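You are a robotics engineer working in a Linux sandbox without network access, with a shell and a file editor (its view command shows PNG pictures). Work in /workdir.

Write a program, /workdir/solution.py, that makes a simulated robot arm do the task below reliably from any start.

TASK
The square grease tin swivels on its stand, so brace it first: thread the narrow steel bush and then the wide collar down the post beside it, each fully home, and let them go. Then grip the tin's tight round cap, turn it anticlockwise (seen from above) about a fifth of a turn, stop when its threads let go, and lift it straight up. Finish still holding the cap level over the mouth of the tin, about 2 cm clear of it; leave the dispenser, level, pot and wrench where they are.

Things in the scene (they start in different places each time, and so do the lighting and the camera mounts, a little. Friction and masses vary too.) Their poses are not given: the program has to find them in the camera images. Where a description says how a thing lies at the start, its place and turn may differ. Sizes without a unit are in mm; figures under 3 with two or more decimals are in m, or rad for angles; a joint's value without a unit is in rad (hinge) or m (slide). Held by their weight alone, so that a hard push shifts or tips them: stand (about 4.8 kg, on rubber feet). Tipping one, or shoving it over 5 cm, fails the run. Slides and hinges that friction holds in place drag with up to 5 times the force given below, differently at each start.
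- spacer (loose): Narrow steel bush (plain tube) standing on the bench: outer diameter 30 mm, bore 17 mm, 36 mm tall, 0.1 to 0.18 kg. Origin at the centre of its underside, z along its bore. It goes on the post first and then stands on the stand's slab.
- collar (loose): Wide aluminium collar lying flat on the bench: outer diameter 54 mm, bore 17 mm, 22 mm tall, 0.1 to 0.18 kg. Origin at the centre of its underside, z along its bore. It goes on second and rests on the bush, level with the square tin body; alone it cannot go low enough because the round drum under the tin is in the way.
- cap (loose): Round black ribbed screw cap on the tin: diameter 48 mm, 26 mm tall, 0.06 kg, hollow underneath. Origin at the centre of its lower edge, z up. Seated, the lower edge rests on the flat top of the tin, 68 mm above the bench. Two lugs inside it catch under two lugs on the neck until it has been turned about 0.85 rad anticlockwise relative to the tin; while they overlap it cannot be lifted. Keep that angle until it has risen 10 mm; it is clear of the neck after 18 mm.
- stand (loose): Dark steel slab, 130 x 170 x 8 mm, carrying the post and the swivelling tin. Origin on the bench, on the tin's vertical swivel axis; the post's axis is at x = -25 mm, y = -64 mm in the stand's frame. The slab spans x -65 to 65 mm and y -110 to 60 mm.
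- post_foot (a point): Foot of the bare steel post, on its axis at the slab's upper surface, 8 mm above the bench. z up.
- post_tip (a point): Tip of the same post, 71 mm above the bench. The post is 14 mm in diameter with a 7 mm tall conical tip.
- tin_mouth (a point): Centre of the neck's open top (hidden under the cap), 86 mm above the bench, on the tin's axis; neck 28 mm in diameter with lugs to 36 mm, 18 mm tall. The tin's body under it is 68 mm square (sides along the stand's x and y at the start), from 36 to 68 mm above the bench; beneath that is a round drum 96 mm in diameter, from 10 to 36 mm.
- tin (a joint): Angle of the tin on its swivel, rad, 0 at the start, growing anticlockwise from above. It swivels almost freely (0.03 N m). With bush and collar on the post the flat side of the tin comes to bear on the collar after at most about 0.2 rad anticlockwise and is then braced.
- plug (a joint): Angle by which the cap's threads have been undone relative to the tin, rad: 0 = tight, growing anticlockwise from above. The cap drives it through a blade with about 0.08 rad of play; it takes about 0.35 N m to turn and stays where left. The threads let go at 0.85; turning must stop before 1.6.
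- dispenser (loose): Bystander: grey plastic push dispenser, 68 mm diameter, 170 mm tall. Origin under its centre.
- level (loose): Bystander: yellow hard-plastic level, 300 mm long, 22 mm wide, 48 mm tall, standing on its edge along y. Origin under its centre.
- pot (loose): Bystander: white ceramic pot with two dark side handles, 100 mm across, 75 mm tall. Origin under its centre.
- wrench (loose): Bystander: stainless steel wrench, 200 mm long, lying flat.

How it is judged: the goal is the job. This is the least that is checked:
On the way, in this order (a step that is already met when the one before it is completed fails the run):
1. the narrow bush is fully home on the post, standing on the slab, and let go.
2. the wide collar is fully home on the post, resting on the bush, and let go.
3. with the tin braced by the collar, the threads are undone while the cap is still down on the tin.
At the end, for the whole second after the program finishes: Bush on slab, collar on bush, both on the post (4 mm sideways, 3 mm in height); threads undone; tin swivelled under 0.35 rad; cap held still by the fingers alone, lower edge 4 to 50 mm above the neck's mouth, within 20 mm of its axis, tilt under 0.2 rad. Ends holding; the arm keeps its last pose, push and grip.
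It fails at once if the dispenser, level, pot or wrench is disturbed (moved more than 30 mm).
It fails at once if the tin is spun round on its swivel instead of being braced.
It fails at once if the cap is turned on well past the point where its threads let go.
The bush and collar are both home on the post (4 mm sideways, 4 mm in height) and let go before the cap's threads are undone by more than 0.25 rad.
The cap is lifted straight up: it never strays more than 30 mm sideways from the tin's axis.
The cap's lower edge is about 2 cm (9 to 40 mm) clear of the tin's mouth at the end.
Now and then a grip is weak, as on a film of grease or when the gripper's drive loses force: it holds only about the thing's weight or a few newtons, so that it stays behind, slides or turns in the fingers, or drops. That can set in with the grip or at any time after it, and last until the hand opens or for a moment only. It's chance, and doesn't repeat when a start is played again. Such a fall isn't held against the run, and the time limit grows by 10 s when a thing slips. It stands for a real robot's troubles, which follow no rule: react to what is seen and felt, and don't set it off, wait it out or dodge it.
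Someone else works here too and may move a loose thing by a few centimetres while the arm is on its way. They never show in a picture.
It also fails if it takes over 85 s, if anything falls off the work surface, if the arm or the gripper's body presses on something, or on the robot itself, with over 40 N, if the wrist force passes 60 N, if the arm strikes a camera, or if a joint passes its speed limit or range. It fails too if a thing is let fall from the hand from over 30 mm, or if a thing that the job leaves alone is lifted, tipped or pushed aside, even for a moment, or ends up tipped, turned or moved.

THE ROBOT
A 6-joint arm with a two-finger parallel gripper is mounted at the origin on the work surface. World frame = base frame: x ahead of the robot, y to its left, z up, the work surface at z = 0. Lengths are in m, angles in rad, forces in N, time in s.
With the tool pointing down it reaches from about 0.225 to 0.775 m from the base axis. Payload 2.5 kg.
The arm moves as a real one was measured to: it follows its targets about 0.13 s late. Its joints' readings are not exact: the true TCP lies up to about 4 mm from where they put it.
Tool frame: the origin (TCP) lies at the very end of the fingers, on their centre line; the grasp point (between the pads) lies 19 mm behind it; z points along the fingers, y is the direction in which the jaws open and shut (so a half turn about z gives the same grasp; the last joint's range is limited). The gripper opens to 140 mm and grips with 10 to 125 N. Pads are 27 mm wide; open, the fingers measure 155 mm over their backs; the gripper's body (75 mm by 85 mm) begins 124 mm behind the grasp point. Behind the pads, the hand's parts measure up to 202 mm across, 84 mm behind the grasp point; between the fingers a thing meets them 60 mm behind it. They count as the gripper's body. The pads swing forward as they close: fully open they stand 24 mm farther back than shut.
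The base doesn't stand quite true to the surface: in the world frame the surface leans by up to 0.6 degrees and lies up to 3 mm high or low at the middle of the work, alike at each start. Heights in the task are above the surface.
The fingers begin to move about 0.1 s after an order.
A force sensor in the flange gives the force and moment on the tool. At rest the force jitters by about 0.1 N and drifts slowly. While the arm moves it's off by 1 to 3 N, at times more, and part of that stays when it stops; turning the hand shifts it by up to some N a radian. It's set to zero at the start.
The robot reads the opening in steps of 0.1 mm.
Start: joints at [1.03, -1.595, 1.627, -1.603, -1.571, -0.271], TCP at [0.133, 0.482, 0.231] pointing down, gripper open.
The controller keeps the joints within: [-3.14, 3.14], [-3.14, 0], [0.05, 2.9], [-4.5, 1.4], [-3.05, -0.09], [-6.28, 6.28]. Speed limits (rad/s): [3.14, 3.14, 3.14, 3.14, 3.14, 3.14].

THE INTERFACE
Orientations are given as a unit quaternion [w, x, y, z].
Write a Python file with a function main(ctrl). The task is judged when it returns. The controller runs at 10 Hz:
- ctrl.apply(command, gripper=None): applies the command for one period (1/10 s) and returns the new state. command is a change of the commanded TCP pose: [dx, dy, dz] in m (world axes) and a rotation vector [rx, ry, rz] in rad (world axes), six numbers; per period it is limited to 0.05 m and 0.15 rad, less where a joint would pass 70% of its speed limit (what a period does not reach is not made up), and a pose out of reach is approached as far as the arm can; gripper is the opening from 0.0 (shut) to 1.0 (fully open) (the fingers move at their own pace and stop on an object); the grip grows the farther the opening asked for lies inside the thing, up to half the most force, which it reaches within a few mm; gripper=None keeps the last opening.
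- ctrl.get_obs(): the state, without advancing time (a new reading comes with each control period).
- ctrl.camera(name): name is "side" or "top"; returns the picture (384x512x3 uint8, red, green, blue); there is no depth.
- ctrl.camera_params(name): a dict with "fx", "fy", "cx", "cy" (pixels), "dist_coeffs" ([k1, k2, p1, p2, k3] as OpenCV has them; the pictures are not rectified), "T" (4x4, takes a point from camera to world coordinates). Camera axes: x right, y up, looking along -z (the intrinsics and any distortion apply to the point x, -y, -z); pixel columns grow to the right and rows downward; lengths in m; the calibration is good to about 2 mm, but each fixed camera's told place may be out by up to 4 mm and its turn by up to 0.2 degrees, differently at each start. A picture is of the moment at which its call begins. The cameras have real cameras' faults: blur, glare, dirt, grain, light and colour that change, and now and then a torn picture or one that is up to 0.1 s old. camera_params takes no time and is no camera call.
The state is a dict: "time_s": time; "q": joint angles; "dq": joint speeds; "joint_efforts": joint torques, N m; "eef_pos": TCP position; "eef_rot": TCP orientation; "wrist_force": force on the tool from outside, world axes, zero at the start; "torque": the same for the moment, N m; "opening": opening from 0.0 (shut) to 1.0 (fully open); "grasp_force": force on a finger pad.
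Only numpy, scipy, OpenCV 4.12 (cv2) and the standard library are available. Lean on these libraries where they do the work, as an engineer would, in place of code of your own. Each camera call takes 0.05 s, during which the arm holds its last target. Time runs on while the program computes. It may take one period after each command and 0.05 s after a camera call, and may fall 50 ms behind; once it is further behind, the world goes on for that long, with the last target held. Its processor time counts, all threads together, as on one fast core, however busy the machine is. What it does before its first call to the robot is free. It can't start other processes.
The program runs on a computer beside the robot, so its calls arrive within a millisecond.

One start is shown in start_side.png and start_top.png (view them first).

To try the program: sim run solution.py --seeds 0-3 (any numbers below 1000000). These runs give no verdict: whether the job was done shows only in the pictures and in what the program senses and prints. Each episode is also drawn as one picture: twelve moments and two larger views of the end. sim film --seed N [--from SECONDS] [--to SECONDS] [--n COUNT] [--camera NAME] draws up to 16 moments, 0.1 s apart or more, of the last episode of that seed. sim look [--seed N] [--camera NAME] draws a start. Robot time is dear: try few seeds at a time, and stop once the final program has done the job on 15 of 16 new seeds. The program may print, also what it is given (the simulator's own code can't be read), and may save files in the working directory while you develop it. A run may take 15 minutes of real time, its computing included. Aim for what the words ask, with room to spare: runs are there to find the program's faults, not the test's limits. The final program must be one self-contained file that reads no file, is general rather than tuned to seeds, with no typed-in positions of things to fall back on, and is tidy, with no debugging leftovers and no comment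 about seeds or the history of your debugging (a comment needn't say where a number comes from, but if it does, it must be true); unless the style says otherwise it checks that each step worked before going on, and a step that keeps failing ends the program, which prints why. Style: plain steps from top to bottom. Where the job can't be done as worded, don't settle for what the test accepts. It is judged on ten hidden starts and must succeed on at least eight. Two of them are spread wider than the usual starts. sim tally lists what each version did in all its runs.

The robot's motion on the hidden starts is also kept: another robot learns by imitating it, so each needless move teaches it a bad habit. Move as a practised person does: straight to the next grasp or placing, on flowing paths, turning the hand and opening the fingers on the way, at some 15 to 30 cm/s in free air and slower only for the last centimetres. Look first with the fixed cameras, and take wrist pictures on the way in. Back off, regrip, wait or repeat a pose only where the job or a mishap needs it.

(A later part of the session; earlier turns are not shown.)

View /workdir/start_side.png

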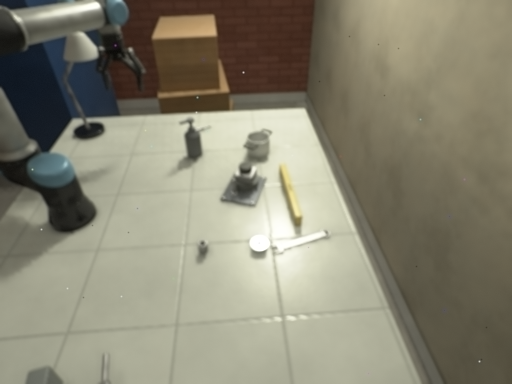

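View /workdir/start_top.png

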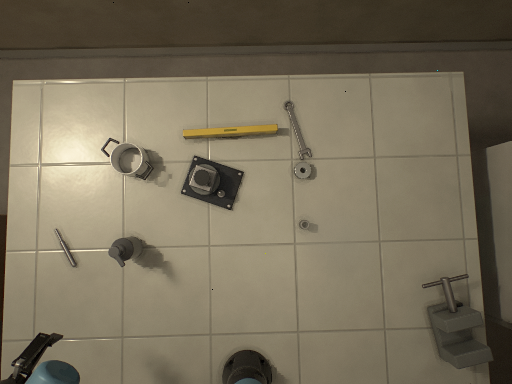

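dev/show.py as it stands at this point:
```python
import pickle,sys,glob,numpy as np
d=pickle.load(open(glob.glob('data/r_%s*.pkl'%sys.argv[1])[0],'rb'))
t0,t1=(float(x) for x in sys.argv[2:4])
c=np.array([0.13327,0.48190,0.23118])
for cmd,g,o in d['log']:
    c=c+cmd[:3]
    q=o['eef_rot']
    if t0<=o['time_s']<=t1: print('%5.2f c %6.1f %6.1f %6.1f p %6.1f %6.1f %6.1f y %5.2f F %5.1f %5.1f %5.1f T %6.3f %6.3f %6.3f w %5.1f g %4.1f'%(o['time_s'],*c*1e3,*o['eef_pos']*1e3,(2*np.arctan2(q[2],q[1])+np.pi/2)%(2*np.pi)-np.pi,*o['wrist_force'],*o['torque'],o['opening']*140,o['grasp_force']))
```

```bash
cd /workdir; cat > dev/p2.py <<'E'
def main(ctrl):
    cam=Camera(ctrl.camera_params('top'));g=grey(ctrl.camera('top'));ctrl.camera('side')
    c,a=find_stand(cam,g)[:2]
    post=c+rot2(a)@[-0.025,-0.064]
    def ring(R,h):
        im,o,b,r=ring_scores(cam,g,R,h,(0.55,-0.2),(0.25,0.25),0.001)
        return o+np.array(cv2.minMaxLoc(np.maximum(b,0)*np.maximum(r,0))[3])*0.001
    b=ring(.015,.036);k=ring(.027,.022);print(post,c,b,k,a)
    o=ctrl.get_obs();q=o['eef_rot']
    cur=np.r_[o['eef_pos'],2*np.arctan2(q[2],q[1])-np.pi/2]
    def st(p,gr=None):
        d=p-cur;cur[:]=p
        return ctrl.apply([*d[:3],0,0,d[3]],gr)
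    def mv(p,n,gr=None,look=False):
        p=np.array(p);s=cur.copy()
        for i in range(1,n+1):
            u=i/n;o=st(s+(p-s)*u*u*(3-2*u),gr)
            if look and i%4==0: ctrl.camera('top')
            if look and i%4==2: ctrl.camera('side')
        return o
    y=a-0.3
    def push(zend,fmax=12,v=0.002):
        o=mv(cur,3);f0=o['wrist_force']
        for i in range(60):
            F=o['wrist_force']-f0
            lat=F[:2]*max(0,1-1.0/(np.linalg.norm(F[:2])+1e-9))*1e-4
            o=st(cur+np.r_[lat,-np.clip((fmax-F[2])*1e-4*2,-.002,v),0])
            if cur[2]<zend or (F[2]>fmax-2 and i>25): break
        return o
    mv([*b,0.2,y],35,0.5,True); mv([*b,0.016,y],12,None,True); mv(cur,2);ctrl.camera('side')
    mv(cur,6,0.1);ctrl.camera('side')
    mv([*b,0.11,y],8,None,True); mv([*post,0.10,y],12,None,True)
    o=push(0.055,v=.003);p2=o['eef_pos'][:2].copy();print('post',p2-post,ctrl.get_obs()['time_s'])
    for off in ([.007,0],[0,-.009],[-.012,0]):
        mv([*cur[:2],0.094,y],6);mv([*(p2+rot2(y)@off),0.094,y],3);o=push(0.070);print(off,o['time_s'],o['eef_pos'][:2]-p2,o['eef_pos'][2])
    mv([*cur[:2],0.094,y],6);mv([*p2,0.094,y],3);push(0.04,v=0.005);push(0.0)
    mv(cur,4,0.35);mv([*cur[:2],0.12,y],7,0.6,True)
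    mv([*k,0.1,y],14,0.6,True); mv([*k,0.007,y],10,None,True); mv(cur,2);ctrl.camera('side')
    mv(cur,6,0.25);ctrl.camera('side')
    mv([*k,0.11,y],8,None,True); mv([*p2,0.09,y],14,None,True)
    o=push(0);print('post',o['eef_pos'][:2]-post,o['time_s'])
    mv(cur,4,0.55);mv([*cur[:2],0.12,y],7,0.55,True)
    mv([*c,0.12,y],8,None,True); o=mv([*c,0.074,y],6);o=mv(cur,3);f0=o['wrist_force']
    print('cap',o['time_s'])
    for i in range(36):
        F=o['wrist_force']-f0
        lat=F*max(0,1-1.0/(np.linalg.norm(F)+1e-9))*0.7e-4
        o=st(cur+np.r_[lat,0.05*(8<=i<34)],0.25)
    ctrl.camera('side')
    for i in range(25):
        F=o['wrist_force']-f0
        if F[2]<-15:break
        o=st(cur+[0,0,0.0016,0])
    mv(cur,4,None,True)
E
cat dev/vis.py dev/p2.py dev/rec.py > dev/run.py; sim run dev/run.py --seeds 4; python3 dev/show.py 4740 4.5 100 | awk '$9<101' > /tmp/l; wc -l /tmp/l; head -230 /tmp/l
```

```bash
sleep 45; tail -n +231 /tmp/l
```

```text
seed 4: ran (49.12 s, 0.07 s of it while the program computed)
  peaks (forces smoothed over 0.04 s; joint_speed as a share of its limit): {'wrist_N': 41.56, 'joint_speed': 0.33}
  printed:
    [ 0.47380735 -0.03238245] [0.51643479 0.02150542] [ 0.414 -0.21 ] [ 0.517 -0.211] -0.2968548868604042
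    post [0.00446325 0.00171566] 12.0167
    [0.007, 0] 14.7167 [ 0.00265602 -0.00152676] 0.07042028617159564
    [0, -0.009] 18.6167 [-0.0075317  -0.00820983] 0.08895236558013606
    [-0.012, 0] 22.5167 [-0.01217094  0.00790723] 0.08792335749022344
    post [0.00434933 0.00104216] 40.2167
    cap 43.3667
    key 4740551
seed 4 drawn, picture: /workdir/pics/film_14_4.png
1 run
351 /tmp/l
 5.47 c  414.0 -210.0   63.7 p  414.4 -210.3   90.4 y -0.60 F  -0.4   1.0   0.2 T  0.038 -0.047 -0.011 w  70.0 g  0.0
 5.62 c  414.0 -210.0   44.7 p  414.1 -210.1   65.2 y -0.60 F   0.5   1.7   1.4 T  0.032 -0.008  0.002 w  70.0 g  0.0
 5.72 c  414.0 -210.0   29.6 p  414.2 -210.2   49.5 y -0.60 F   0.5   0.7   1.8 T  0.048 -0.005  0.005 w  70.0 g  0.0
 5.87 c  414.0 -210.0   19.6 p  413.9 -210.0   31.2 y -0.60 F   0.7   0.6   0.4 T  0.019 -0.049  0.009 w  70.0 g  0.0
 5.97 c  414.0 -210.0   16.0 p  413.9 -210.0   22.9 y -0.60 F   0.9   0.7  -0.8 T  0.020 -0.013  0.010 w  70.0 g  0.0
 6.12 c  414.0 -210.0   16.0 p  413.9 -209.9   16.9 y -0.60 F   0.4   1.0  -0.6 T  0.037 -0.043  0.020 w  70.0 g  0.0
 6.22 c  414.0 -210.0   16.0 p  413.9 -209.9   16.2 y -0.60 F   0.9   1.0   0.4 T  0.005 -0.052  0.007 w  70.0 g  0.0
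 6.37 c  414.0 -210.0   16.0 p  414.0 -210.0   16.0 y -0.60 F   0.3   0.6   0.9 T -0.024 -0.031  0.007 w  70.0 g  0.0
 6.47 c  414.0 -210.0   16.0 p  414.0 -210.0   16.0 y -0.60 F   0.5   0.6   0.6 T -0.006 -0.038  0.014 w  47.7 g  0.0
 6.57 c  414.0 -210.0   16.0 p  414.2 -210.3   16.4 y -0.60 F   0.3   1.5   8.6 T  0.037  0.092 -0.002 w  25.8 g 61.4
 6.67 c  414.0 -210.0   16.0 p  414.3 -210.3   16.4 y -0.60 F  -0.4   1.8   8.6 T  0.212  0.294 -0.005 w  25.8 g 61.5
 6.77 c  414.0 -210.0   16.0 p  414.3 -210.3   16.4 y -0.60 F  -0.4   1.7   8.7 T  0.197  0.300  0.009 w  25.8 g 61.5
 6.87 c  414.0 -210.0   16.0 p  414.3 -210.3   16.5 y -0.60 F  -0.4   1.6   8.7 T  0.214  0.287  0.006 w  25.8 g 61.5
 7.02 c  414.0 -210.0   20.0 p  414.0 -210.0   16.7 y -0.60 F   0.3   1.4  -0.9 T  0.053 -0.001  0.020 w  25.8 g 61.1
 7.12 c  414.0 -210.0   30.7 p  413.8 -209.8   20.0 y -0.60 F   0.9   1.1  -3.3 T  0.049 -0.042  0.013 w  25.8 g 61.1
 7.27 c  414.0 -210.0   45.7 p  413.9 -209.9   30.8 y -0.60 F   0.6   1.6  -2.2 T  0.044 -0.031  0.022 w  25.8 g 61.1
 7.37 c  414.0 -210.0   63.0 p  413.9 -209.9   42.6 y -0.60 F   1.0   1.0  -2.6 T  0.036 -0.051 -0.000 w  25.8 g 61.1
 7.52 c  414.0 -210.0   80.3 p  414.1 -210.0   62.0 y -0.60 F  -0.9   1.1  -2.7 T  0.072 -0.006  0.006 w  25.8 g 61.1
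 7.62 c  414.0 -210.0   95.3 p  414.0 -210.0   75.9 y -0.60 F   0.4   1.3  -1.0 T  0.037 -0.046  0.012 w  25.8 g 61.1
 7.77 c  414.0 -210.0  106.0 p  414.1 -210.1   93.7 y -0.60 F   1.4   0.7  -1.8 T  0.062 -0.061  0.011 w  25.8 g 61.1
 9.27 c  472.6  -35.9  100.2 p  468.8  -47.2  100.8 y -0.60 F   0.9  -0.5  -1.7 T -0.012 -0.009 -0.001 w  25.8 g 61.1
 9.37 c  473.8  -32.4  100.0 p  471.5  -39.1  100.3 y -0.60 F   0.6   1.6  -0.9 T  0.126 -0.053  0.018 w  25.8 g 61.1
 9.52 c  473.8  -32.4  100.0 p  473.4  -33.2   99.9 y -0.60 F   0.9   0.8  -0.8 T  0.069 -0.045  0.009 w  25.8 g 61.1
 9.62 c  473.8  -32.4  100.0 p  473.6  -32.5   99.9 y -0.60 F   0.4   0.2  -1.0 T  0.029 -0.026  0.005 w  25.8 g 61.1
 9.72 c  473.8  -32.4  100.0 p  473.7  -32.4   99.9 y -0.60 F   0.7   0.4  -1.2 T  0.014 -0.039  0.015 w  25.8 g 61.1
 9.82 c  473.8  -32.4   97.6 p  473.8  -32.3   99.6 y -0.60 F   1.3  -0.1  -0.9 T  0.017 -0.058  0.018 w  25.8 g 61.1
 9.92 c  473.8  -32.4   95.2 p  473.8  -32.4   98.0 y -0.60 F   0.1   0.7  -0.6 T  0.031 -0.003 -0.005 w  25.8 g 61.1
10.02 c  473.8  -32.4   93.0 p  473.7  -32.3   95.8 y -0.60 F  -0.0   0.9  -1.5 T  0.043 -0.023  0.000 w  25.8 g 61.1
10.12 c  473.8  -32.4   90.5 p  473.7  -32.4   93.5 y -0.60 F   0.0   1.1  -1.3 T  0.037 -0.021 -0.005 w  25.8 g 61.1
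10.22 c  473.8  -32.4   88.1 p  473.7  -32.3   91.1 y -0.60 F   0.5   2.1  -0.4 T  0.035 -0.029 -0.003 w  25.8 g 61.1
10.32 c  473.8  -32.3   85.9 p  473.8  -32.4   88.8 y -0.60 F  -0.6   1.0   2.9 T  0.022  0.185 -0.006 w  25.8 g 61.4
10.42 c  473.8  -32.3   84.3 p  474.3  -32.4   86.9 y -0.60 F   3.4   1.4   2.6 T  0.087 -1.432  0.005 w  25.8 g 61.4
10.52 c  473.9  -32.2   82.6 p  474.8  -32.4   85.4 y -0.60 F   5.6   2.0   4.6 T  0.209 -2.152  0.020 w  25.8 g 61.6
10.62 c  474.3  -32.1   81.4 p  475.3  -32.3   84.0 y -0.60 F   7.2   2.6   6.1 T  0.359 -2.703  0.028 w  25.8 g 61.8
10.72 c  474.9  -31.9   80.5 p  475.8  -32.2   82.8 y -0.60 F   8.0   2.1   6.3 T  0.479 -2.970  0.042 w  25.8 g 61.8
10.82 c  475.5  -31.8   79.5 p  476.3  -32.0   81.8 y -0.60 F   9.5   2.9   1.6 T  0.614 -3.474  0.026 w  25.8 g 61.5
10.92 c  476.3  -31.5   77.7 p  476.8  -31.7   80.5 y -0.60 F   9.1   3.2   1.1 T  0.452 -3.287  0.037 w  25.8 g 61.4
11.02 c  477.0  -31.3   75.8 p  477.2  -31.6   78.8 y -0.60 F   7.6   1.9   1.1 T  0.201 -2.607  0.021 w  25.8 g 61.4
11.12 c  477.6  -31.1   73.8 p  477.6  -31.4   76.7 y -0.60 F   4.6   1.6   0.7 T  0.153 -1.777  0.010 w  25.8 g 61.4
11.22 c  477.9  -31.1   71.8 p  477.9  -31.2   74.6 y -0.60 F   2.7   1.4   0.4 T  0.092 -1.076  0.012 w  25.8 g 61.4
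11.32 c  478.0  -31.0   69.7 p  478.0  -31.1   72.4 y -0.60 F   1.6   1.7  -0.8 T  0.082 -0.700 -0.012 w  25.8 g 61.4
11.42 c  478.0  -30.9   67.4 p  478.1  -31.0   70.3 y -0.60 F   1.1   1.9  -0.6 T  0.086 -0.514 -0.004 w  25.8 g 61.4
11.52 c  478.1  -30.9   65.1 p  478.1  -30.9   68.0 y -0.60 F   1.7   1.7  -1.1 T  0.052 -0.472  0.009 w  25.8 g 61.4
11.62 c  478.1  -30.8   62.7 p  478.2  -30.9   65.8 y -0.60 F   1.5   1.6  -1.0 T  0.082 -0.479  0.016 w  25.8 g 61.4
11.72 c  478.1  -30.8   60.4 p  478.2  -30.8   63.4 y -0.60 F   2.5   1.8  -0.8 T  0.067 -0.472  0.020 w  25.8 g 61.4
11.82 c  478.2  -30.7   58.1 p  478.2  -30.7   61.1 y -0.60 F   2.0   1.2  -0.7 T  0.050 -0.413  0.015 w  25.8 g 61.4
11.92 c  478.3  -30.7   55.8 p  478.2  -30.7   58.7 y -0.60 F   1.2   1.2  -0.2 T  0.047 -0.326  0.016 w  25.8 g 61.4
12.02 c  478.3  -30.7   53.5 p  478.3  -30.7   56.4 y -0.60 F   1.4   1.0  -0.5 T  0.058 -0.297  0.015 w  25.8 g 61.4
12.12 c  478.3  -30.7   56.5 p  478.2  -30.6   54.8 y -0.60 F   2.4   1.3  -1.5 T  0.065 -0.533  0.018 w  25.8 g 61.3
12.22 c  478.3  -30.7   64.0 p  478.1  -30.5   56.7 y -0.60 F   2.0   1.8  -2.6 T  0.105 -0.551  0.019 w  25.8 g 61.3
12.32 c  478.3  -30.7   73.8 p  478.1  -30.6   62.6 y -0.60 F   0.6   1.8  -1.2 T  0.068 -0.320 -0.006 w  25.8 g 61.3
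12.42 c  478.3  -30.7   83.5 p  478.2  -30.7   71.3 y -0.60 F   0.1   0.9  -2.6 T  0.068 -0.080  0.010 w  25.8 g 61.3
12.52 c  478.3  -30.7   91.0 p  478.3  -30.7   80.5 y -0.60 F   0.8   1.2  -1.7 T  0.058 -0.067  0.020 w  25.8 g 61.3
12.62 c  478.3  -30.7   94.0 p  478.4  -30.7   88.1 y -0.60 F   0.5   1.8  -0.6 T  0.039 -0.027  0.002 w  25.8 g 61.3
12.72 c  479.8  -31.7   94.0 p  478.5  -30.9   92.3 y -0.60 F  -0.2   1.3  -1.0 T  0.056  0.005 -0.013 w  25.8 g 61.3
12.82 c  482.6  -33.6   94.0 p  479.7  -31.6   93.6 y -0.60 F   0.5   1.5  -1.6 T  0.073  0.018  0.018 w  25.8 g 61.3
12.92 c  484.1  -34.6   94.0 p  481.7  -33.0   93.8 y -0.60 F  -0.5   1.2  -1.3 T  0.038 -0.025 -0.004 w  25.8 g 61.3
13.02 c  484.1  -34.6   94.0 p  483.3  -34.1   93.9 y -0.60 F   0.1   1.9  -1.1 T  0.039 -0.043  0.005 w  25.8 g 61.3
13.12 c  484.1  -34.6   94.0 p  483.8  -34.5   93.9 y -0.60 F  -0.1   1.6  -1.3 T  0.045 -0.020 -0.002 w  25.8 g 61.3
13.22 c  484.1  -34.6   94.0 p  483.9  -34.6   93.9 y -0.60 F  -0.2   2.0  -1.0 T  0.059 -0.017  0.000 w  25.8 g 61.3
13.32 c  484.1  -34.6   92.0 p  484.0  -34.5   93.6 y -0.60 F  -0.1   2.3  -0.1 T  0.060 -0.033 -0.001 w  25.8 g 61.3
13.42 c  484.1  -34.6   90.0 p  484.0  -34.6   92.3 y -0.60 F  -0.1   2.4  -1.0 T  0.045 -0.018 -0.001 w  25.8 g 61.3
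13.52 c  484.1  -34.6   88.0 p  484.0  -34.6   90.4 y -0.60 F   0.2   1.2  -1.0 T  0.044 -0.021 -0.004 w  25.8 g 61.3
13.62 c  484.1  -34.6   86.0 p  484.0  -34.5   88.4 y -0.60 F  -0.4   2.3  -0.4 T  0.205  0.185  0.005 w  25.8 g 61.4
13.72 c  484.1  -34.6   84.0 p  483.8  -34.3   86.4 y -0.60 F  -3.6   4.8   3.2 T  1.169  1.376 -0.025 w  25.8 g 61.8
13.82 c  483.8  -34.4   82.4 p  483.4  -33.9   84.4 y -0.60 F  -6.8   6.4   7.8 T  2.118  2.936 -0.046 w  25.8 g 62.2
13.92 c  483.2  -34.0   81.8 p  482.9  -33.5   82.9 y -0.60 F  -9.7   8.3  11.4 T  2.578  3.972 -0.040 w  25.8 g 62.5
14.02 c  482.3  -33.4   81.9 p  482.3  -33.1   81.9 y -0.60 F  -6.6   6.9   1.6 T  2.076  2.600 -0.051 w  25.8 g 61.7
14.12 c  481.8  -33.0   80.0 p  481.7  -32.8   81.2 y -0.60 F  -4.2   5.5   1.1 T  1.581  1.804 -0.031 w  25.8 g 61.7
14.22 c  481.4  -32.7   78.1 p  481.4  -32.5   80.0 y -0.60 F  -2.6   4.6  -0.2 T  1.133  1.179 -0.015 w  25.8 g 61.7
14.32 c  481.3  -32.5   76.1 p  481.2  -32.4   78.3 y -0.60 F  -1.8   3.6  -0.7 T  0.745  0.776 -0.011 w  25.8 g 61.7
14.42 c  481.2  -32.4   74.1 p  481.0  -32.3   76.4 y -0.60 F  -0.4   2.8  -0.6 T  0.496  0.490 -0.003 w  25.8 g 61.7
14.52 c  481.2  -32.4   72.1 p  481.0  -32.2   74.5 y -0.60 F  -0.6   2.4   0.1 T  0.399  0.376 -0.002 w  25.8 g 61.7
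14.62 c  481.2  -32.4   70.1 p  481.0  -32.2   72.4 y -0.60 F  -0.4   2.3   0.4 T  0.348  0.317 -0.013 w  25.8 g 61.7
14.72 c  481.2  -32.4   68.1 p  480.9  -32.2   70.4 y -0.60 F  -0.5   2.5  -1.0 T  0.350  0.361  0.002 w  25.8 g 61.7
14.82 c  481.2  -32.4   70.0 p  480.9  -32.2   68.9 y -0.60 F  -0.1   1.3  -1.0 T  0.241  0.213  0.005 w  25.8 g 61.7
14.92 c  481.2  -32.4   74.8 p  480.8  -32.2   70.0 y -0.60 F   0.6   1.2  -1.9 T  0.212  0.199  0.006 w  25.8 g 61.7
15.02 c  481.2  -32.4   81.0 p  480.9  -32.3   73.8 y -0.60 F  -0.5   1.1  -2.6 T  0.266  0.250 -0.005 w  25.8 g 61.7
15.12 c  481.2  -32.4   87.3 p  481.0  -32.3   79.3 y -0.60 F   0.1   2.2  -2.3 T  0.273  0.202  0.012 w  25.8 g 61.7
15.22 c  481.2  -32.4   92.1 p  481.1  -32.4   85.3 y -0.60 F   0.4   1.5  -2.2 T  0.052 -0.030  0.014 w  25.8 g 61.7
15.32 c  481.2  -32.4   94.0 p  481.2  -32.4   90.2 y -0.60 F   0.8   1.4  -1.4 T  0.057 -0.021  0.019 w  25.8 g 61.7
15.42 c  479.1  -33.9   94.0 p  480.9  -32.6   92.9 y -0.60 F   0.4   1.5  -0.3 T  0.075 -0.066 -0.008 w  25.8 g 61.7
15.52 c  475.3  -36.6   94.0 p  479.1  -33.8   93.6 y -0.60 F   0.8   1.0  -1.9 T  0.063 -0.064  0.013 w  25.8 g 61.7
15.62 c  473.2  -38.1   94.0 p  476.3  -35.9   93.9 y -0.60 F   0.3   1.6  -1.1 T  0.053 -0.025  0.011 w  25.8 g 61.7
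15.72 c  473.2  -38.1   94.0 p  474.1  -37.4   93.9 y -0.60 F   0.2   1.0  -1.0 T  0.024  0.012 -0.004 w  25.8 g 61.7
15.82 c  473.2  -38.1   94.0 p  473.4  -37.9   93.9 y -0.60 F   0.0   1.6  -0.9 T  0.038 -0.007  0.021 w  25.8 g 61.7
15.92 c  473.2  -38.1   94.0 p  473.2  -38.0   93.9 y -0.60 F   0.5   1.4  -0.9 T  0.039 -0.013  0.004 w  25.8 g 61.7
16.02 c  473.2  -38.1   92.0 p  473.1  -38.1   93.6 y -0.60 F   0.3   1.0  -0.7 T  0.046 -0.021  0.007 w  25.8 g 61.7
16.12 c  473.2  -38.1   90.0 p  473.1  -38.0   92.3 y -0.60 F   0.7   1.6  -1.3 T  0.066 -0.038  0.004 w  25.8 g 61.7
16.22 c  473.2  -38.1   88.0 p  473.1  -38.1   90.4 y -0.60 F  -0.4   1.4  -1.7 T  0.057  0.011 -0.011 w  25.8 g 61.7
16.32 c  473.2  -38.1   86.0 p  473.4  -38.3   88.9 y -0.60 F  -3.6   0.1  14.0 T  0.037  1.167  0.007 w  25.8 g 63.0
16.42 c  472.9  -38.2   86.6 p  473.9  -38.6   88.1 y -0.60 F  -6.6   1.1  26.2 T  0.222  2.161  0.037 w  25.8 g 63.9
16.52 c  472.3  -38.2   88.6 p  473.8  -38.5   88.3 y -0.60 F  -2.5   1.7  18.5 T  0.357  0.812  0.003 w  25.8 g 63.3
16.62 c  472.1  -38.2   90.1 p  473.3  -38.4   89.1 y -0.60 F   2.5   1.3   5.2 T  0.172 -0.613  0.006 w  25.8 g 62.3
16.72 c  472.2  -38.2   88.9 p  472.4  -38.2   89.5 y -0.60 F   0.9   1.2   0.2 T  0.025 -0.124  0.004 w  25.8 g 61.8
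16.82 c  472.2  -38.2   86.9 p  472.4  -38.4   89.1 y -0.60 F  -2.0   0.7   9.6 T -0.056  0.780  0.012 w  25.8 g 62.6
16.92 c  472.0  -38.3   86.6 p  472.8  -38.6   88.5 y -0.60 F  -5.1   0.6  21.6 T  0.073  1.783  0.020 w  25.8 g 63.6
17.02 c  471.6  -38.3   88.6 p  472.7  -38.7   88.4 y -0.60 F  -3.8   1.2  19.8 T  0.209  1.304  0.016 w  25.8 g 63.4
17.12 c  471.2  -38.4   90.3 p  472.4  -38.5   89.1 y -0.60 F   0.8   1.5   5.4 T  0.167 -0.572 -0.023 w  25.8 g 62.3
17.22 c  471.2  -38.4   89.2 p  471.4  -38.4   89.6 y -0.60 F   0.3   0.5  -0.8 T  0.026 -0.009  0.011 w  25.8 g 61.7
17.32 c  471.2  -38.4   87.2 p  471.4  -38.5   89.3 y -0.60 F  -1.9   0.9   7.5 T -0.031  0.685  0.003 w  25.8 g 62.4
17.42 c  471.1  -38.4   86.4 p  471.8  -38.8   88.6 y -0.60 F  -4.0   0.7  20.7 T  0.049  1.639  0.024 w  25.8 g 63.5
17.52 c  470.7  -38.5   88.3 p  471.9  -38.9   88.5 y -0.60 F  -2.6   1.7  20.7 T  0.175  1.165  0.024 w  25.8 g 63.5
17.62 c  470.5  -38.4   90.3 p  471.7  -38.7   89.1 y -0.60 F   2.8   1.7   6.4 T  0.162 -0.695  0.006 w  25.8 g 62.4
17.72 c  470.7  -38.4   89.3 p  470.7  -38.4   89.6 y -0.60 F   1.2   1.8  -1.1 T  0.064 -0.024  0.018 w  25.8 g 61.7
17.82 c  470.7  -38.4   87.3 p  470.7  -38.5   89.4 y -0.60 F  -0.5   1.2   5.9 T -0.019  0.504  0.026 w  25.8 g 62.3
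17.92 c  470.6  -38.4   86.3 p  471.1  -38.8   88.7 y -0.60 F  -4.1   1.3  19.8 T  0.038  1.525  0.035 w  25.8 g 63.5
18.02 c  470.3  -38.4   88.0 p  471.4  -38.9   88.4 y -0.60 F  -4.1   1.5  22.9 T  0.100  1.525  0.027 w  25.8 g 63.7
18.12 c  469.9  -38.4   90.0 p  471.2  -38.7   89.0 y -0.60 F   3.6   1.3   8.1 T  0.079 -0.769  0.005 w  25.8 g 62.5
18.22 c  470.1  -38.4   89.4 p  470.3  -38.5   89.5 y -0.60 F   0.8   0.2  -0.5 T  0.023 -0.108 -0.005 w  25.8 g 61.8
18.32 c  470.1  -38.5   87.4 p  470.2  -38.5   89.3 y -0.60 F  -0.7   0.1   4.8 T -0.052  0.450  0.015 w  25.8 g 62.3
18.42 c  470.1  -38.5   86.2 p  470.7  -38.8   88.7 y -0.60 F  -4.0   0.1  19.9 T  0.015  1.533  0.018 w  25.8 g 63.5
18.52 c  469.7  -38.6   87.9 p  471.0  -39.1   88.4 y -0.60 F  -4.0   0.8  23.3 T  0.130  1.388  0.025 w  25.8 g 63.7
18.62 c  469.4  -38.7   89.9 p  470.7  -38.9   89.0 y -0.60 F   2.6   1.3   7.9 T  0.230 -0.925  0.012 w  25.8 g 62.6
18.72 c  469.4  -38.7   90.2 p  469.8  -38.7   89.6 y -0.60 F   0.0   1.4  -1.3 T  0.059 -0.041 -0.008 w  25.8 g 61.8
18.82 c  469.4  -38.7   91.0 p  469.3  -38.6   90.0 y -0.60 F   0.0   1.8  -1.5 T  0.047 -0.031 -0.003 w  25.8 g 61.7
18.92 c  469.4  -38.7   92.0 p  469.3  -38.6   90.7 y -0.60 F   0.0   1.0  -1.3 T  0.034 -0.015  0.004 w  25.8 g 61.7
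19.02 c  469.4  -38.7   92.9 p  469.3  -38.6   91.6 y -0.60 F   0.5   0.9  -1.6 T  0.022 -0.036  0.001 w  25.8 g 61.7
19.12 c  469.4  -38.7   93.7 p  469.3  -38.6   92.6 y -0.60 F  -0.2   0.8  -2.4 T  0.038 -0.028  0.011 w  25.8 g 61.7
19.22 c  469.4  -38.7   94.0 p  469.3  -38.6   93.3 y -0.60 F   0.3   1.2  -1.9 T  0.059 -0.031  0.002 w  25.8 g 61.7
19.32 c  469.1  -34.9   94.0 p  469.3  -38.1   93.7 y -0.60 F   0.9   0.6  -1.7 T -0.020 -0.041  0.005 w  25.8 g 61.7
19.42 c  468.6  -27.8   94.0 p  469.1  -35.1   93.9 y -0.60 F  -0.2   0.2  -1.8 T -0.053 -0.029  0.012 w  25.8 g 61.7
19.52 c  468.3  -23.9   94.0 p  468.7  -29.7   93.9 y -0.60 F   0.9   1.5  -1.3 T  0.091 -0.055  0.014 w  25.8 g 61.7
19.62 c  468.3  -23.9   94.0 p  468.4  -25.6   93.9 y -0.60 F   0.7   2.0  -1.6 T  0.124 -0.020 -0.005 w  25.8 g 61.7
19.72 c  468.3  -23.9   94.0 p  468.3  -24.3   93.9 y -0.60 F   0.1   1.0  -1.2 T  0.052 -0.032 -0.005 w  25.8 g 61.7
19.82 c  468.3  -23.9   94.0 p  468.3  -24.0   93.9 y -0.60 F  -0.1   1.2  -1.3 T  0.044 -0.030  0.001 w  25.8 g 61.7
19.92 c  468.3  -23.9   92.0 p  468.3  -23.9   93.7 y -0.60 F  -0.1   1.3  -0.6 T  0.055 -0.015 -0.007 w  25.8 g 61.7
20.02 c  468.3  -23.9   90.0 p  468.3  -23.9   92.3 y -0.60 F   0.9   0.8  -2.0 T  0.053 -0.033  0.007 w  25.8 g 61.7
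20.12 c  468.3  -23.9   88.0 p  468.2  -23.9   90.4 y -0.60 F   0.2   1.5  -1.1 T  0.037 -0.023 -0.001 w  25.8 g 61.7
20.22 c  468.3  -23.9   86.0 p  468.6  -24.0   89.0 y -0.60 F  -3.1   3.2  18.4 T  0.429  1.221 -0.034 w  25.8 g 63.4
20.32 c  468.1  -23.8   87.5 p  469.3  -24.2   88.5 y -0.60 F  -5.7   3.4  28.8 T  0.633  2.005 -0.052 w  25.8 g 64.4
20.42 c  467.7  -23.6   89.5 p  469.1  -24.1   88.9 y -0.60 F   0.1   1.4  14.0 T -0.098  0.075  0.003 w  25.8 g 63.1
20.52 c  467.7  -23.6   90.2 p  468.3  -23.8   89.5 y -0.60 F   1.1   1.2   2.0 T -0.084 -0.233  0.011 w  25.8 g 62.0
20.62 c  467.7  -23.6   88.5 p  467.7  -23.6   89.6 y -0.60 F   0.9   0.7   0.1 T -0.015 -0.117  0.002 w  25.8 g 61.8
20.72 c  467.7  -23.6   86.5 p  468.0  -23.7   89.0 y -0.60 F  -2.8   2.1  13.8 T  0.339  0.968 -0.014 w  25.8 g 63.0
20.82 c  467.5  -23.5   87.1 p  468.5  -23.8   88.6 y -0.60 F  -6.1   3.3  26.4 T  0.625  1.970 -0.038 w  25.8 g 64.1
20.92 c  467.0  -23.4   89.1 p  468.4  -23.8   88.7 y -0.60 F  -3.1   2.0  17.7 T  0.209  0.814 -0.029 w  25.8 g 63.4
21.02 c  466.8  -23.3   90.5 p  467.8  -23.6   89.4 y -0.60 F   0.4   1.0   2.9 T -0.122 -0.358 -0.004 w  25.8 g 62.1
21.12 c  466.8  -23.3   88.9 p  466.9  -23.3   89.8 y -0.60 F  -0.8   1.5  -0.6 T  0.059  0.010  0.004 w  25.8 g 61.7
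21.22 c  466.8  -23.3   86.9 p  467.0  -23.3   89.2 y -0.60 F  -2.4   2.0   8.9 T  0.262  0.708 -0.027 w  25.8 g 62.6
21.32 c  466.7  -23.3   86.5 p  467.4  -23.5   88.5 y -0.60 F  -5.3   3.3  23.1 T  0.556  1.677 -0.046 w  25.8 g 63.8
21.42 c  466.2  -23.1   88.5 p  467.5  -23.5   88.5 y -0.60 F  -4.1   3.1  20.6 T  0.393  1.275 -0.043 w  25.8 g 63.7
21.52 c  465.9  -22.9   90.5 p  467.1  -23.4   89.2 y -0.60 F   1.1   1.3   5.2 T -0.212 -0.546  0.012 w  25.8 g 62.2
21.62 c  466.0  -22.9   89.4 p  466.1  -23.0   89.8 y -0.60 F  -0.0   1.8  -1.0 T  0.080 -0.003 -0.006 w  25.8 g 61.7
21.72 c  466.0  -22.9   87.4 p  466.0  -22.9   89.4 y -0.60 F  -0.3   2.0   3.5 T  0.060  0.143  0.004 w  25.8 g 62.1
21.82 c  466.0  -22.9   86.0 p  466.3  -23.0   88.5 y -0.60 F  -3.7   3.1  17.8 T  0.402  1.221 -0.029 w  25.8 g 63.3
21.92 c  465.7  -22.8   87.4 p  466.8  -23.2   88.1 y -0.60 F  -5.1   3.4  24.7 T  0.473  1.634 -0.048 w  25.8 g 64.0
22.02 c  465.3  -22.6   89.4 p  466.5  -23.1   88.5 y -0.60 F   0.8   2.4  11.9 T -0.118 -0.102  0.019 w  25.8 g 62.8
22.12 c  465.3  -22.6   89.7 p  465.9  -22.9   89.3 y -0.60 F   1.1   1.3   2.0 T -0.093 -0.275  0.011 w  25.8 g 62.0
22.22 c  465.3  -22.6   87.9 p  465.5  -22.6   89.3 y -0.60 F   1.3   1.4   1.3 T -0.073 -0.186  0.016 w  25.8 g 61.9
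22.32 c  465.4  -22.6   86.0 p  465.7  -22.7   88.6 y -0.60 F  -1.5   2.6  11.5 T  0.181  0.660 -0.007 w  25.8 g 62.8
22.42 c  465.3  -22.5   86.2 p  466.1  -22.8   87.8 y -0.60 F  -4.6   3.7  23.3 T  0.455  1.621 -0.037 w  25.8 g 63.9
22.52 c  464.9  -22.3   88.2 p  466.1  -22.8   87.9 y -0.60 F  -2.5   2.6  18.5 T  0.171  0.913 -0.028 w  25.8 g 63.5
22.62 c  464.9  -22.3   88.6 p  465.8  -22.7   88.6 y -0.60 F   1.4   0.7   7.4 T -0.346 -0.470  0.018 w  25.8 g 62.5
22.72 c  464.9  -22.3   89.7 p  465.4  -22.5   89.0 y -0.60 F   1.2   0.6   2.9 T -0.162 -0.368  0.028 w  25.8 g 62.1
22.82 c  464.9  -22.3   91.1 p  465.0  -22.3   89.6 y -0.60 F   0.5   1.5  -1.3 T  0.052 -0.061  0.010 w  25.8 g 61.7
22.92 c  464.9  -22.3   92.5 p  464.8  -22.2   90.7 y -0.60 F   1.2   1.1  -2.0 T  0.052 -0.044  0.008 w  25.8 g 61.7
23.02 c  464.9  -22.3   93.6 p  464.9  -22.2   92.0 y -0.60 F   0.5   1.7  -1.4 T  0.048 -0.042  0.000 w  25.8 g 61.7
23.12 c  464.9  -22.3   94.0 p  464.8  -22.2   93.0 y -0.60 F   0.1   1.1  -1.2 T  0.047 -0.035 -0.001 w  25.8 g 61.7
23.22 c  468.4  -24.5   94.0 p  465.3  -22.5   93.7 y -0.60 F   0.1   1.9  -0.6 T  0.073  0.045  0.005 w  25.8 g 61.7
23.32 c  474.8  -28.5   94.0 p  468.1  -24.2   93.8 y -0.60 F  -0.4   1.5  -1.3 T  0.093  0.062 -0.016 w  25.8 g 61.7
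23.42 c  478.3  -30.7   94.0 p  473.0  -27.3   94.0 y -0.60 F  -0.1   1.8  -1.3 T  0.025 -0.039 -0.017 w  25.8 g 61.7
23.52 c  478.3  -30.7   94.0 p  476.5  -29.6   93.9 y -0.60 F   0.8   1.1  -1.4 T  0.001 -0.100 -0.018 w  25.8 g 61.7
23.62 c  478.3  -30.7   94.0 p  477.8  -30.4   93.9 y -0.60 F   0.2   1.4  -2.3 T  0.051 -0.036  0.000 w  25.8 g 61.7
23.72 c  478.3  -30.7   94.0 p  478.1  -30.6   93.9 y -0.60 F  -0.3   1.3  -1.7 T  0.038 -0.022 -0.012 w  25.8 g 61.7
23.82 c  478.3  -30.7   91.6 p  478.2  -30.6   93.6 y -0.60 F  -0.1   1.1  -1.1 T  0.038 -0.016 -0.005 w  25.8 g 61.7
23.92 c  478.3  -30.7   89.3 p  478.2  -30.6   92.0 y -0.60 F  -0.2   1.1  -1.2 T  0.052 -0.016 -0.008 w  25.8 g 61.7
24.02 c  478.3  -30.7   87.0 p  478.2  -30.6   89.8 y -0.60 F   0.1   1.8  -0.7 T  0.037  0.003 -0.006 w  25.8 g 61.7
24.12 c  478.3  -30.7   84.8 p  478.2  -30.6   87.6 y -0.60 F   0.3   0.8  -1.1 T  0.015 -0.020 -0.011 w  25.8 g 61.7
24.22 c  478.3  -30.7   82.5 p  478.2  -30.6   85.3 y -0.60 F   0.3   1.2  -0.8 T  0.017 -0.024 -0.000 w  25.8 g 61.7
24.32 c  478.3  -30.7   80.3 p  478.2  -30.6   83.0 y -0.60 F   0.3   1.6  -0.9 T  0.054 -0.020  0.006 w  25.8 g 61.7
24.42 c  478.3  -30.7   78.1 p  478.2  -30.6   80.8 y -0.60 F   0.5   1.5  -1.1 T  0.043 -0.044  0.006 w  25.8 g 61.7
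24.52 c  478.3  -30.7   75.8 p  478.2  -30.6   78.6 y -0.60 F   0.3   1.6  -1.6 T  0.019 -0.048 -0.005 w  25.8 g 61.7
24.62 c  478.3  -30.7   73.4 p  478.2  -30.6   76.3 y -0.60 F   0.7   1.7  -1.1 T  0.047 -0.088  0.002 w  25.8 g 61.7
24.72 c  478.3  -30.7   71.1 p  478.2  -30.6   74.0 y -0.60 F   0.7   1.7   0.0 T  0.038 -0.088  0.012 w  25.8 g 61.7
24.82 c  478.3  -30.7   69.1 p  478.2  -30.6   71.7 y -0.60 F   0.8   0.9  -1.0 T  0.041 -0.096  0.001 w  25.8 g 61.7
24.92 c  478.3  -30.7   66.8 p  478.2  -30.6   69.6 y -0.60 F   0.2   1.2  -1.8 T  0.046 -0.100  0.006 w  25.8 g 61.7
25.02 c  478.3  -30.7   64.4 p  478.2  -30.6   67.3 y -0.60 F   0.1   0.3  -0.2 T  0.026 -0.105 -0.000 w  25.8 g 61.7
25.12 c  478.3  -30.7   62.3 p  478.2  -30.6   65.0 y -0.60 F   1.3   1.3  -1.3 T  0.051 -0.162  0.003 w  25.8 g 61.7
25.22 c  478.4  -30.7   60.0 p  478.2  -30.6   62.8 y -0.60 F   0.9   1.5  -0.6 T  0.039 -0.128  0.001 w  25.8 g 61.7
25.32 c  478.4  -30.7   57.8 p  478.3  -30.6   60.6 y -0.60 F  -0.1   0.6  -1.5 T  0.028 -0.083 -0.008 w  25.8 g 61.7
25.42 c  478.4  -30.7   55.5 p  478.3  -30.6   58.3 y -0.60 F   0.4   1.6  -1.0 T  0.038 -0.088  0.005 w  25.8 g 61.7
25.52 c  478.4  -30.7   53.2 p  478.3  -30.6   56.0 y -0.60 F   0.9   0.4  -1.7 T  0.041 -0.112 -0.002 w  25.8 g 61.7
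25.62 c  478.4  -30.7   50.8 p  478.3  -30.6   53.7 y -0.60 F   0.8   1.5  -1.5 T  0.057 -0.117  0.013 w  25.8 g 61.7
25.72 c  478.4  -30.7   48.4 p  478.3  -30.7   51.4 y -0.60 F   1.2   1.7  -1.2 T  0.042 -0.116  0.022 w  25.8 g 61.7
25.82 c  478.5  -30.7   46.1 p  478.3  -30.6   49.0 y -0.60 F   1.0   1.2  -0.6 T  0.031 -0.103 -0.003 w  25.8 g 61.7
25.92 c  478.5  -30.7   44.0 p  478.3  -30.6   46.7 y -0.60 F   0.5   1.5  -0.1 T  0.035 -0.061  0.006 w  25.8 g 61.7
26.02 c  478.5  -30.7   41.9 p  478.3  -30.6   44.5 y -0.60 F  -0.0   1.9  -0.6 T  0.063 -0.042 -0.008 w  25.8 g 61.7
26.12 c  478.5  -30.7   39.7 p  478.4  -30.6   42.4 y -0.60 F   0.6   1.7   0.1 T  0.059 -0.081  0.021 w  25.8 g 61.7
26.22 c  478.5  -30.7   39.7 p  478.4  -30.6   40.5 y -0.60 F   0.8   1.3  -1.6 T  0.050 -0.168  0.016 w  25.8 g 61.7
26.32 c  478.5  -30.7   39.7 p  478.4  -30.6   39.8 y -0.60 F   0.9   1.3  -1.6 T  0.046 -0.134  0.015 w  25.8 g 61.7
26.42 c  478.5  -30.7   39.7 p  478.4  -30.6   39.6 y -0.60 F   0.5   1.1  -1.6 T  0.068 -0.078 -0.011 w  25.8 g 61.7
26.52 c  478.5  -30.7   37.7 p  478.4  -30.6   39.4 y -0.60 F  -0.4   1.0  -1.5 T  0.036 -0.022  0.005 w  25.8 g 61.7
26.62 c  478.5  -30.7   35.7 p  478.4  -30.6   38.0 y -0.60 F  -0.1   1.6  -0.3 T  0.027 -0.034 -0.011 w  25.8 g 61.7
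26.72 c  478.5  -30.7   33.7 p  478.4  -30.6   36.1 y -0.60 F   0.2   1.3  -0.3 T  0.032 -0.065 -0.002 w  25.8 g 61.7
26.82 c  478.5  -30.7   31.7 p  478.4  -30.6   34.2 y -0.60 F   0.4   1.7  -0.9 T  0.071 -0.099  0.006 w  25.8 g 61.7
26.92 c  478.5  -30.7   29.7 p  478.4  -30.6   32.2 y -0.60 F   0.4   2.2  -1.0 T  0.062 -0.115  0.002 w  25.8 g 61.7
27.02 c  478.5  -30.7   27.7 p  478.4  -30.6   30.2 y -0.60 F   0.4   1.5  -1.0 T  0.047 -0.114 -0.004 w  25.8 g 61.7
27.12 c  478.5  -30.7   25.7 p  478.4  -30.6   28.2 y -0.60 F   0.4   1.9  -0.9 T  0.062 -0.147 -0.004 w  25.8 g 61.7
27.22 c  478.5  -30.7   23.7 p  478.5  -30.7   26.3 y -0.60 F  -3.1   2.9  16.7 T  0.404  1.408 -0.021 w  25.8 g 63.2
27.32 c  478.2  -30.5   24.9 p  479.3  -31.0   25.9 y -0.60 F  -6.0   3.3  30.9 T  0.670  2.426 -0.033 w  25.8 g 64.4
27.42 c  477.7  -30.4   26.9 p  479.2  -30.9   26.2 y -0.60 F   2.2   1.0   9.9 T -0.225 -0.543  0.023 w  25.8 g 62.6
27.52 c  477.7  -30.4   26.8 p  478.2  -30.5   26.6 y -0.60 F   3.6   0.8  -1.5 T -0.006 -1.190  0.022 w  25.8 g 61.8
27.62 c  478.0  -30.4   24.8 p  478.3  -30.4   26.7 y -0.60 F   3.1   0.9  -0.3 T  0.084 -1.015  0.021 w  25.8 g 61.8
27.72 c  478.1  -30.4   22.8 p  478.6  -30.5   26.0 y -0.60 F  -5.3   3.0  28.9 T  0.804  2.312 -0.026 w  25.8 g 64.4
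27.82 c  477.6  -30.2   24.8 p  479.4  -30.9   25.8 y -0.60 F  -8.1   3.7  39.2 T  0.922  3.147 -0.042 w  25.8 g 65.3
27.92 c  476.9  -30.0   26.8 p  479.1  -30.7   26.3 y -0.60 F   2.8   0.5  10.1 T -0.243 -0.804  0.005 w  25.8 g 62.7
28.02 c  477.0  -30.0   26.8 p  478.0  -30.3   26.7 y -0.60 F   7.6   0.0  -2.9 T -0.215 -2.437  0.039 w  25.8 g 61.7
28.12 c  477.6  -30.1   24.8 p  478.1  -30.2   26.8 y -0.60 F   5.7   0.3  -0.1 T -0.177 -1.958  0.040 w  25.8 g 62.0
28.22 c  478.1  -30.2   22.8 p  478.4  -30.3   26.0 y -0.60 F  -6.2   3.8  29.5 T  0.910  2.449 -0.030 w  25.8 g 64.6
28.32 c  477.5  -30.0   24.8 p  479.3  -30.7   25.8 y -0.60 F  -7.9   3.2  39.7 T  0.893  3.233 -0.044 w  25.8 g 65.5
28.42 c  476.7  -29.8   26.8 p  478.9  -30.5   26.2 y -0.60 F   3.8  -0.4  11.0 T -0.339 -0.908  0.014 w  25.8 g 62.9
28.52 c  477.0  -29.9   26.9 p  478.0  -30.1   26.7 y -0.60 F   8.5  -1.2  -3.6 T -0.554 -2.705  0.050 w  25.8 g 61.7
28.62 c  477.7  -30.1   24.9 p  478.1  -30.2   26.9 y -0.60 F   5.9  -0.7   0.4 T -0.401 -2.007  0.029 w  25.8 g 62.0
28.72 c  478.1  -30.3   22.9 p  478.4  -30.3   26.0 y -0.60 F  -6.2   2.8  28.7 T  0.790  2.353 -0.038 w  25.8 g 64.5
28.82 c  477.6  -30.1   24.9 p  479.3  -30.7   25.8 y -0.60 F  -7.5   4.2  37.9 T  0.937  3.060 -0.039 w  25.8 g 65.3
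28.92 c  476.9  -29.8   26.9 p  478.9  -30.5   26.2 y -0.60 F   2.7   0.8   9.3 T -0.213 -0.775  0.012 w  25.8 g 62.8
29.02 c  477.0  -29.9   26.7 p  478.0  -30.2   26.8 y -0.60 F   7.7   0.6  -3.2 T -0.489 -2.492  0.038 w  25.8 g 61.7
29.12 c  477.6  -29.9   24.7 p  478.1  -30.2   26.8 y -0.60 F   6.3   1.3   0.0 T -0.385 -1.984  0.026 w  25.8 g 62.0
29.22 c  478.1  -29.9   22.7 p  478.4  -30.2   26.0 y -0.60 F  -7.3   3.7  31.2 T  0.673  2.688 -0.036 w  25.8 g 64.8
29.32 c  477.4  -29.7   24.7 p  479.3  -30.5   25.8 y -0.60 F  -8.4   2.9  40.7 T  0.666  3.373 -0.041 w  25.8 g 65.6
29.42 c  477.4  -29.7   24.7 p  479.0  -30.4   26.0 y -0.60 F  -0.1   0.5  20.5 T -0.268  0.315  0.008 w  25.8 g 63.9
29.52 c  477.4  -29.7   24.7 p  477.6  -29.7   24.9 y -0.60 F  -0.3   0.2  -0.8 T  0.028  0.014  0.005 w  47.3 g  0.0
29.62 c  477.4  -29.7   24.7 p  477.4  -29.7   24.7 y -0.60 F  -0.6   0.8  -0.4 T  0.011  0.004 -0.019 w  49.0 g  0.0
29.72 c  477.4  -29.7   24.7 p  477.4  -29.6   24.7 y -0.60 F  -0.4   0.4  -0.5 T  0.028  0.004  0.005 w  49.0 g  0.0
29.82 c  477.4  -29.7   30.0 p  477.3  -29.6   25.3 y -0.60 F   0.5   0.7  -0.7 T  0.034 -0.023  0.003 w  49.0 g  0.0
29.92 c  477.4  -29.7   43.6 p  477.2  -29.6   30.0 y -0.60 F  -0.4   1.0  -1.4 T  0.038  0.015 -0.006 w  71.4 g  0.0
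30.07 c  477.4  -29.7   62.2 p  477.3  -29.6   43.7 y -0.60 F   0.1   1.5  -1.5 T  0.040 -0.015  0.002 w  84.0 g  0.0
30.17 c  477.4  -29.7   82.5 p  477.4  -29.7   58.4 y -0.60 F   0.2   0.3  -0.2 T  0.019 -0.005 -0.011 w  84.0 g  0.0
30.32 c  477.4  -29.7  101.1 p  477.7  -29.8   81.2 y -0.60 F  -0.0   2.6  -2.0 T  0.070 -0.010 -0.002 w  84.0 g  0.0
```

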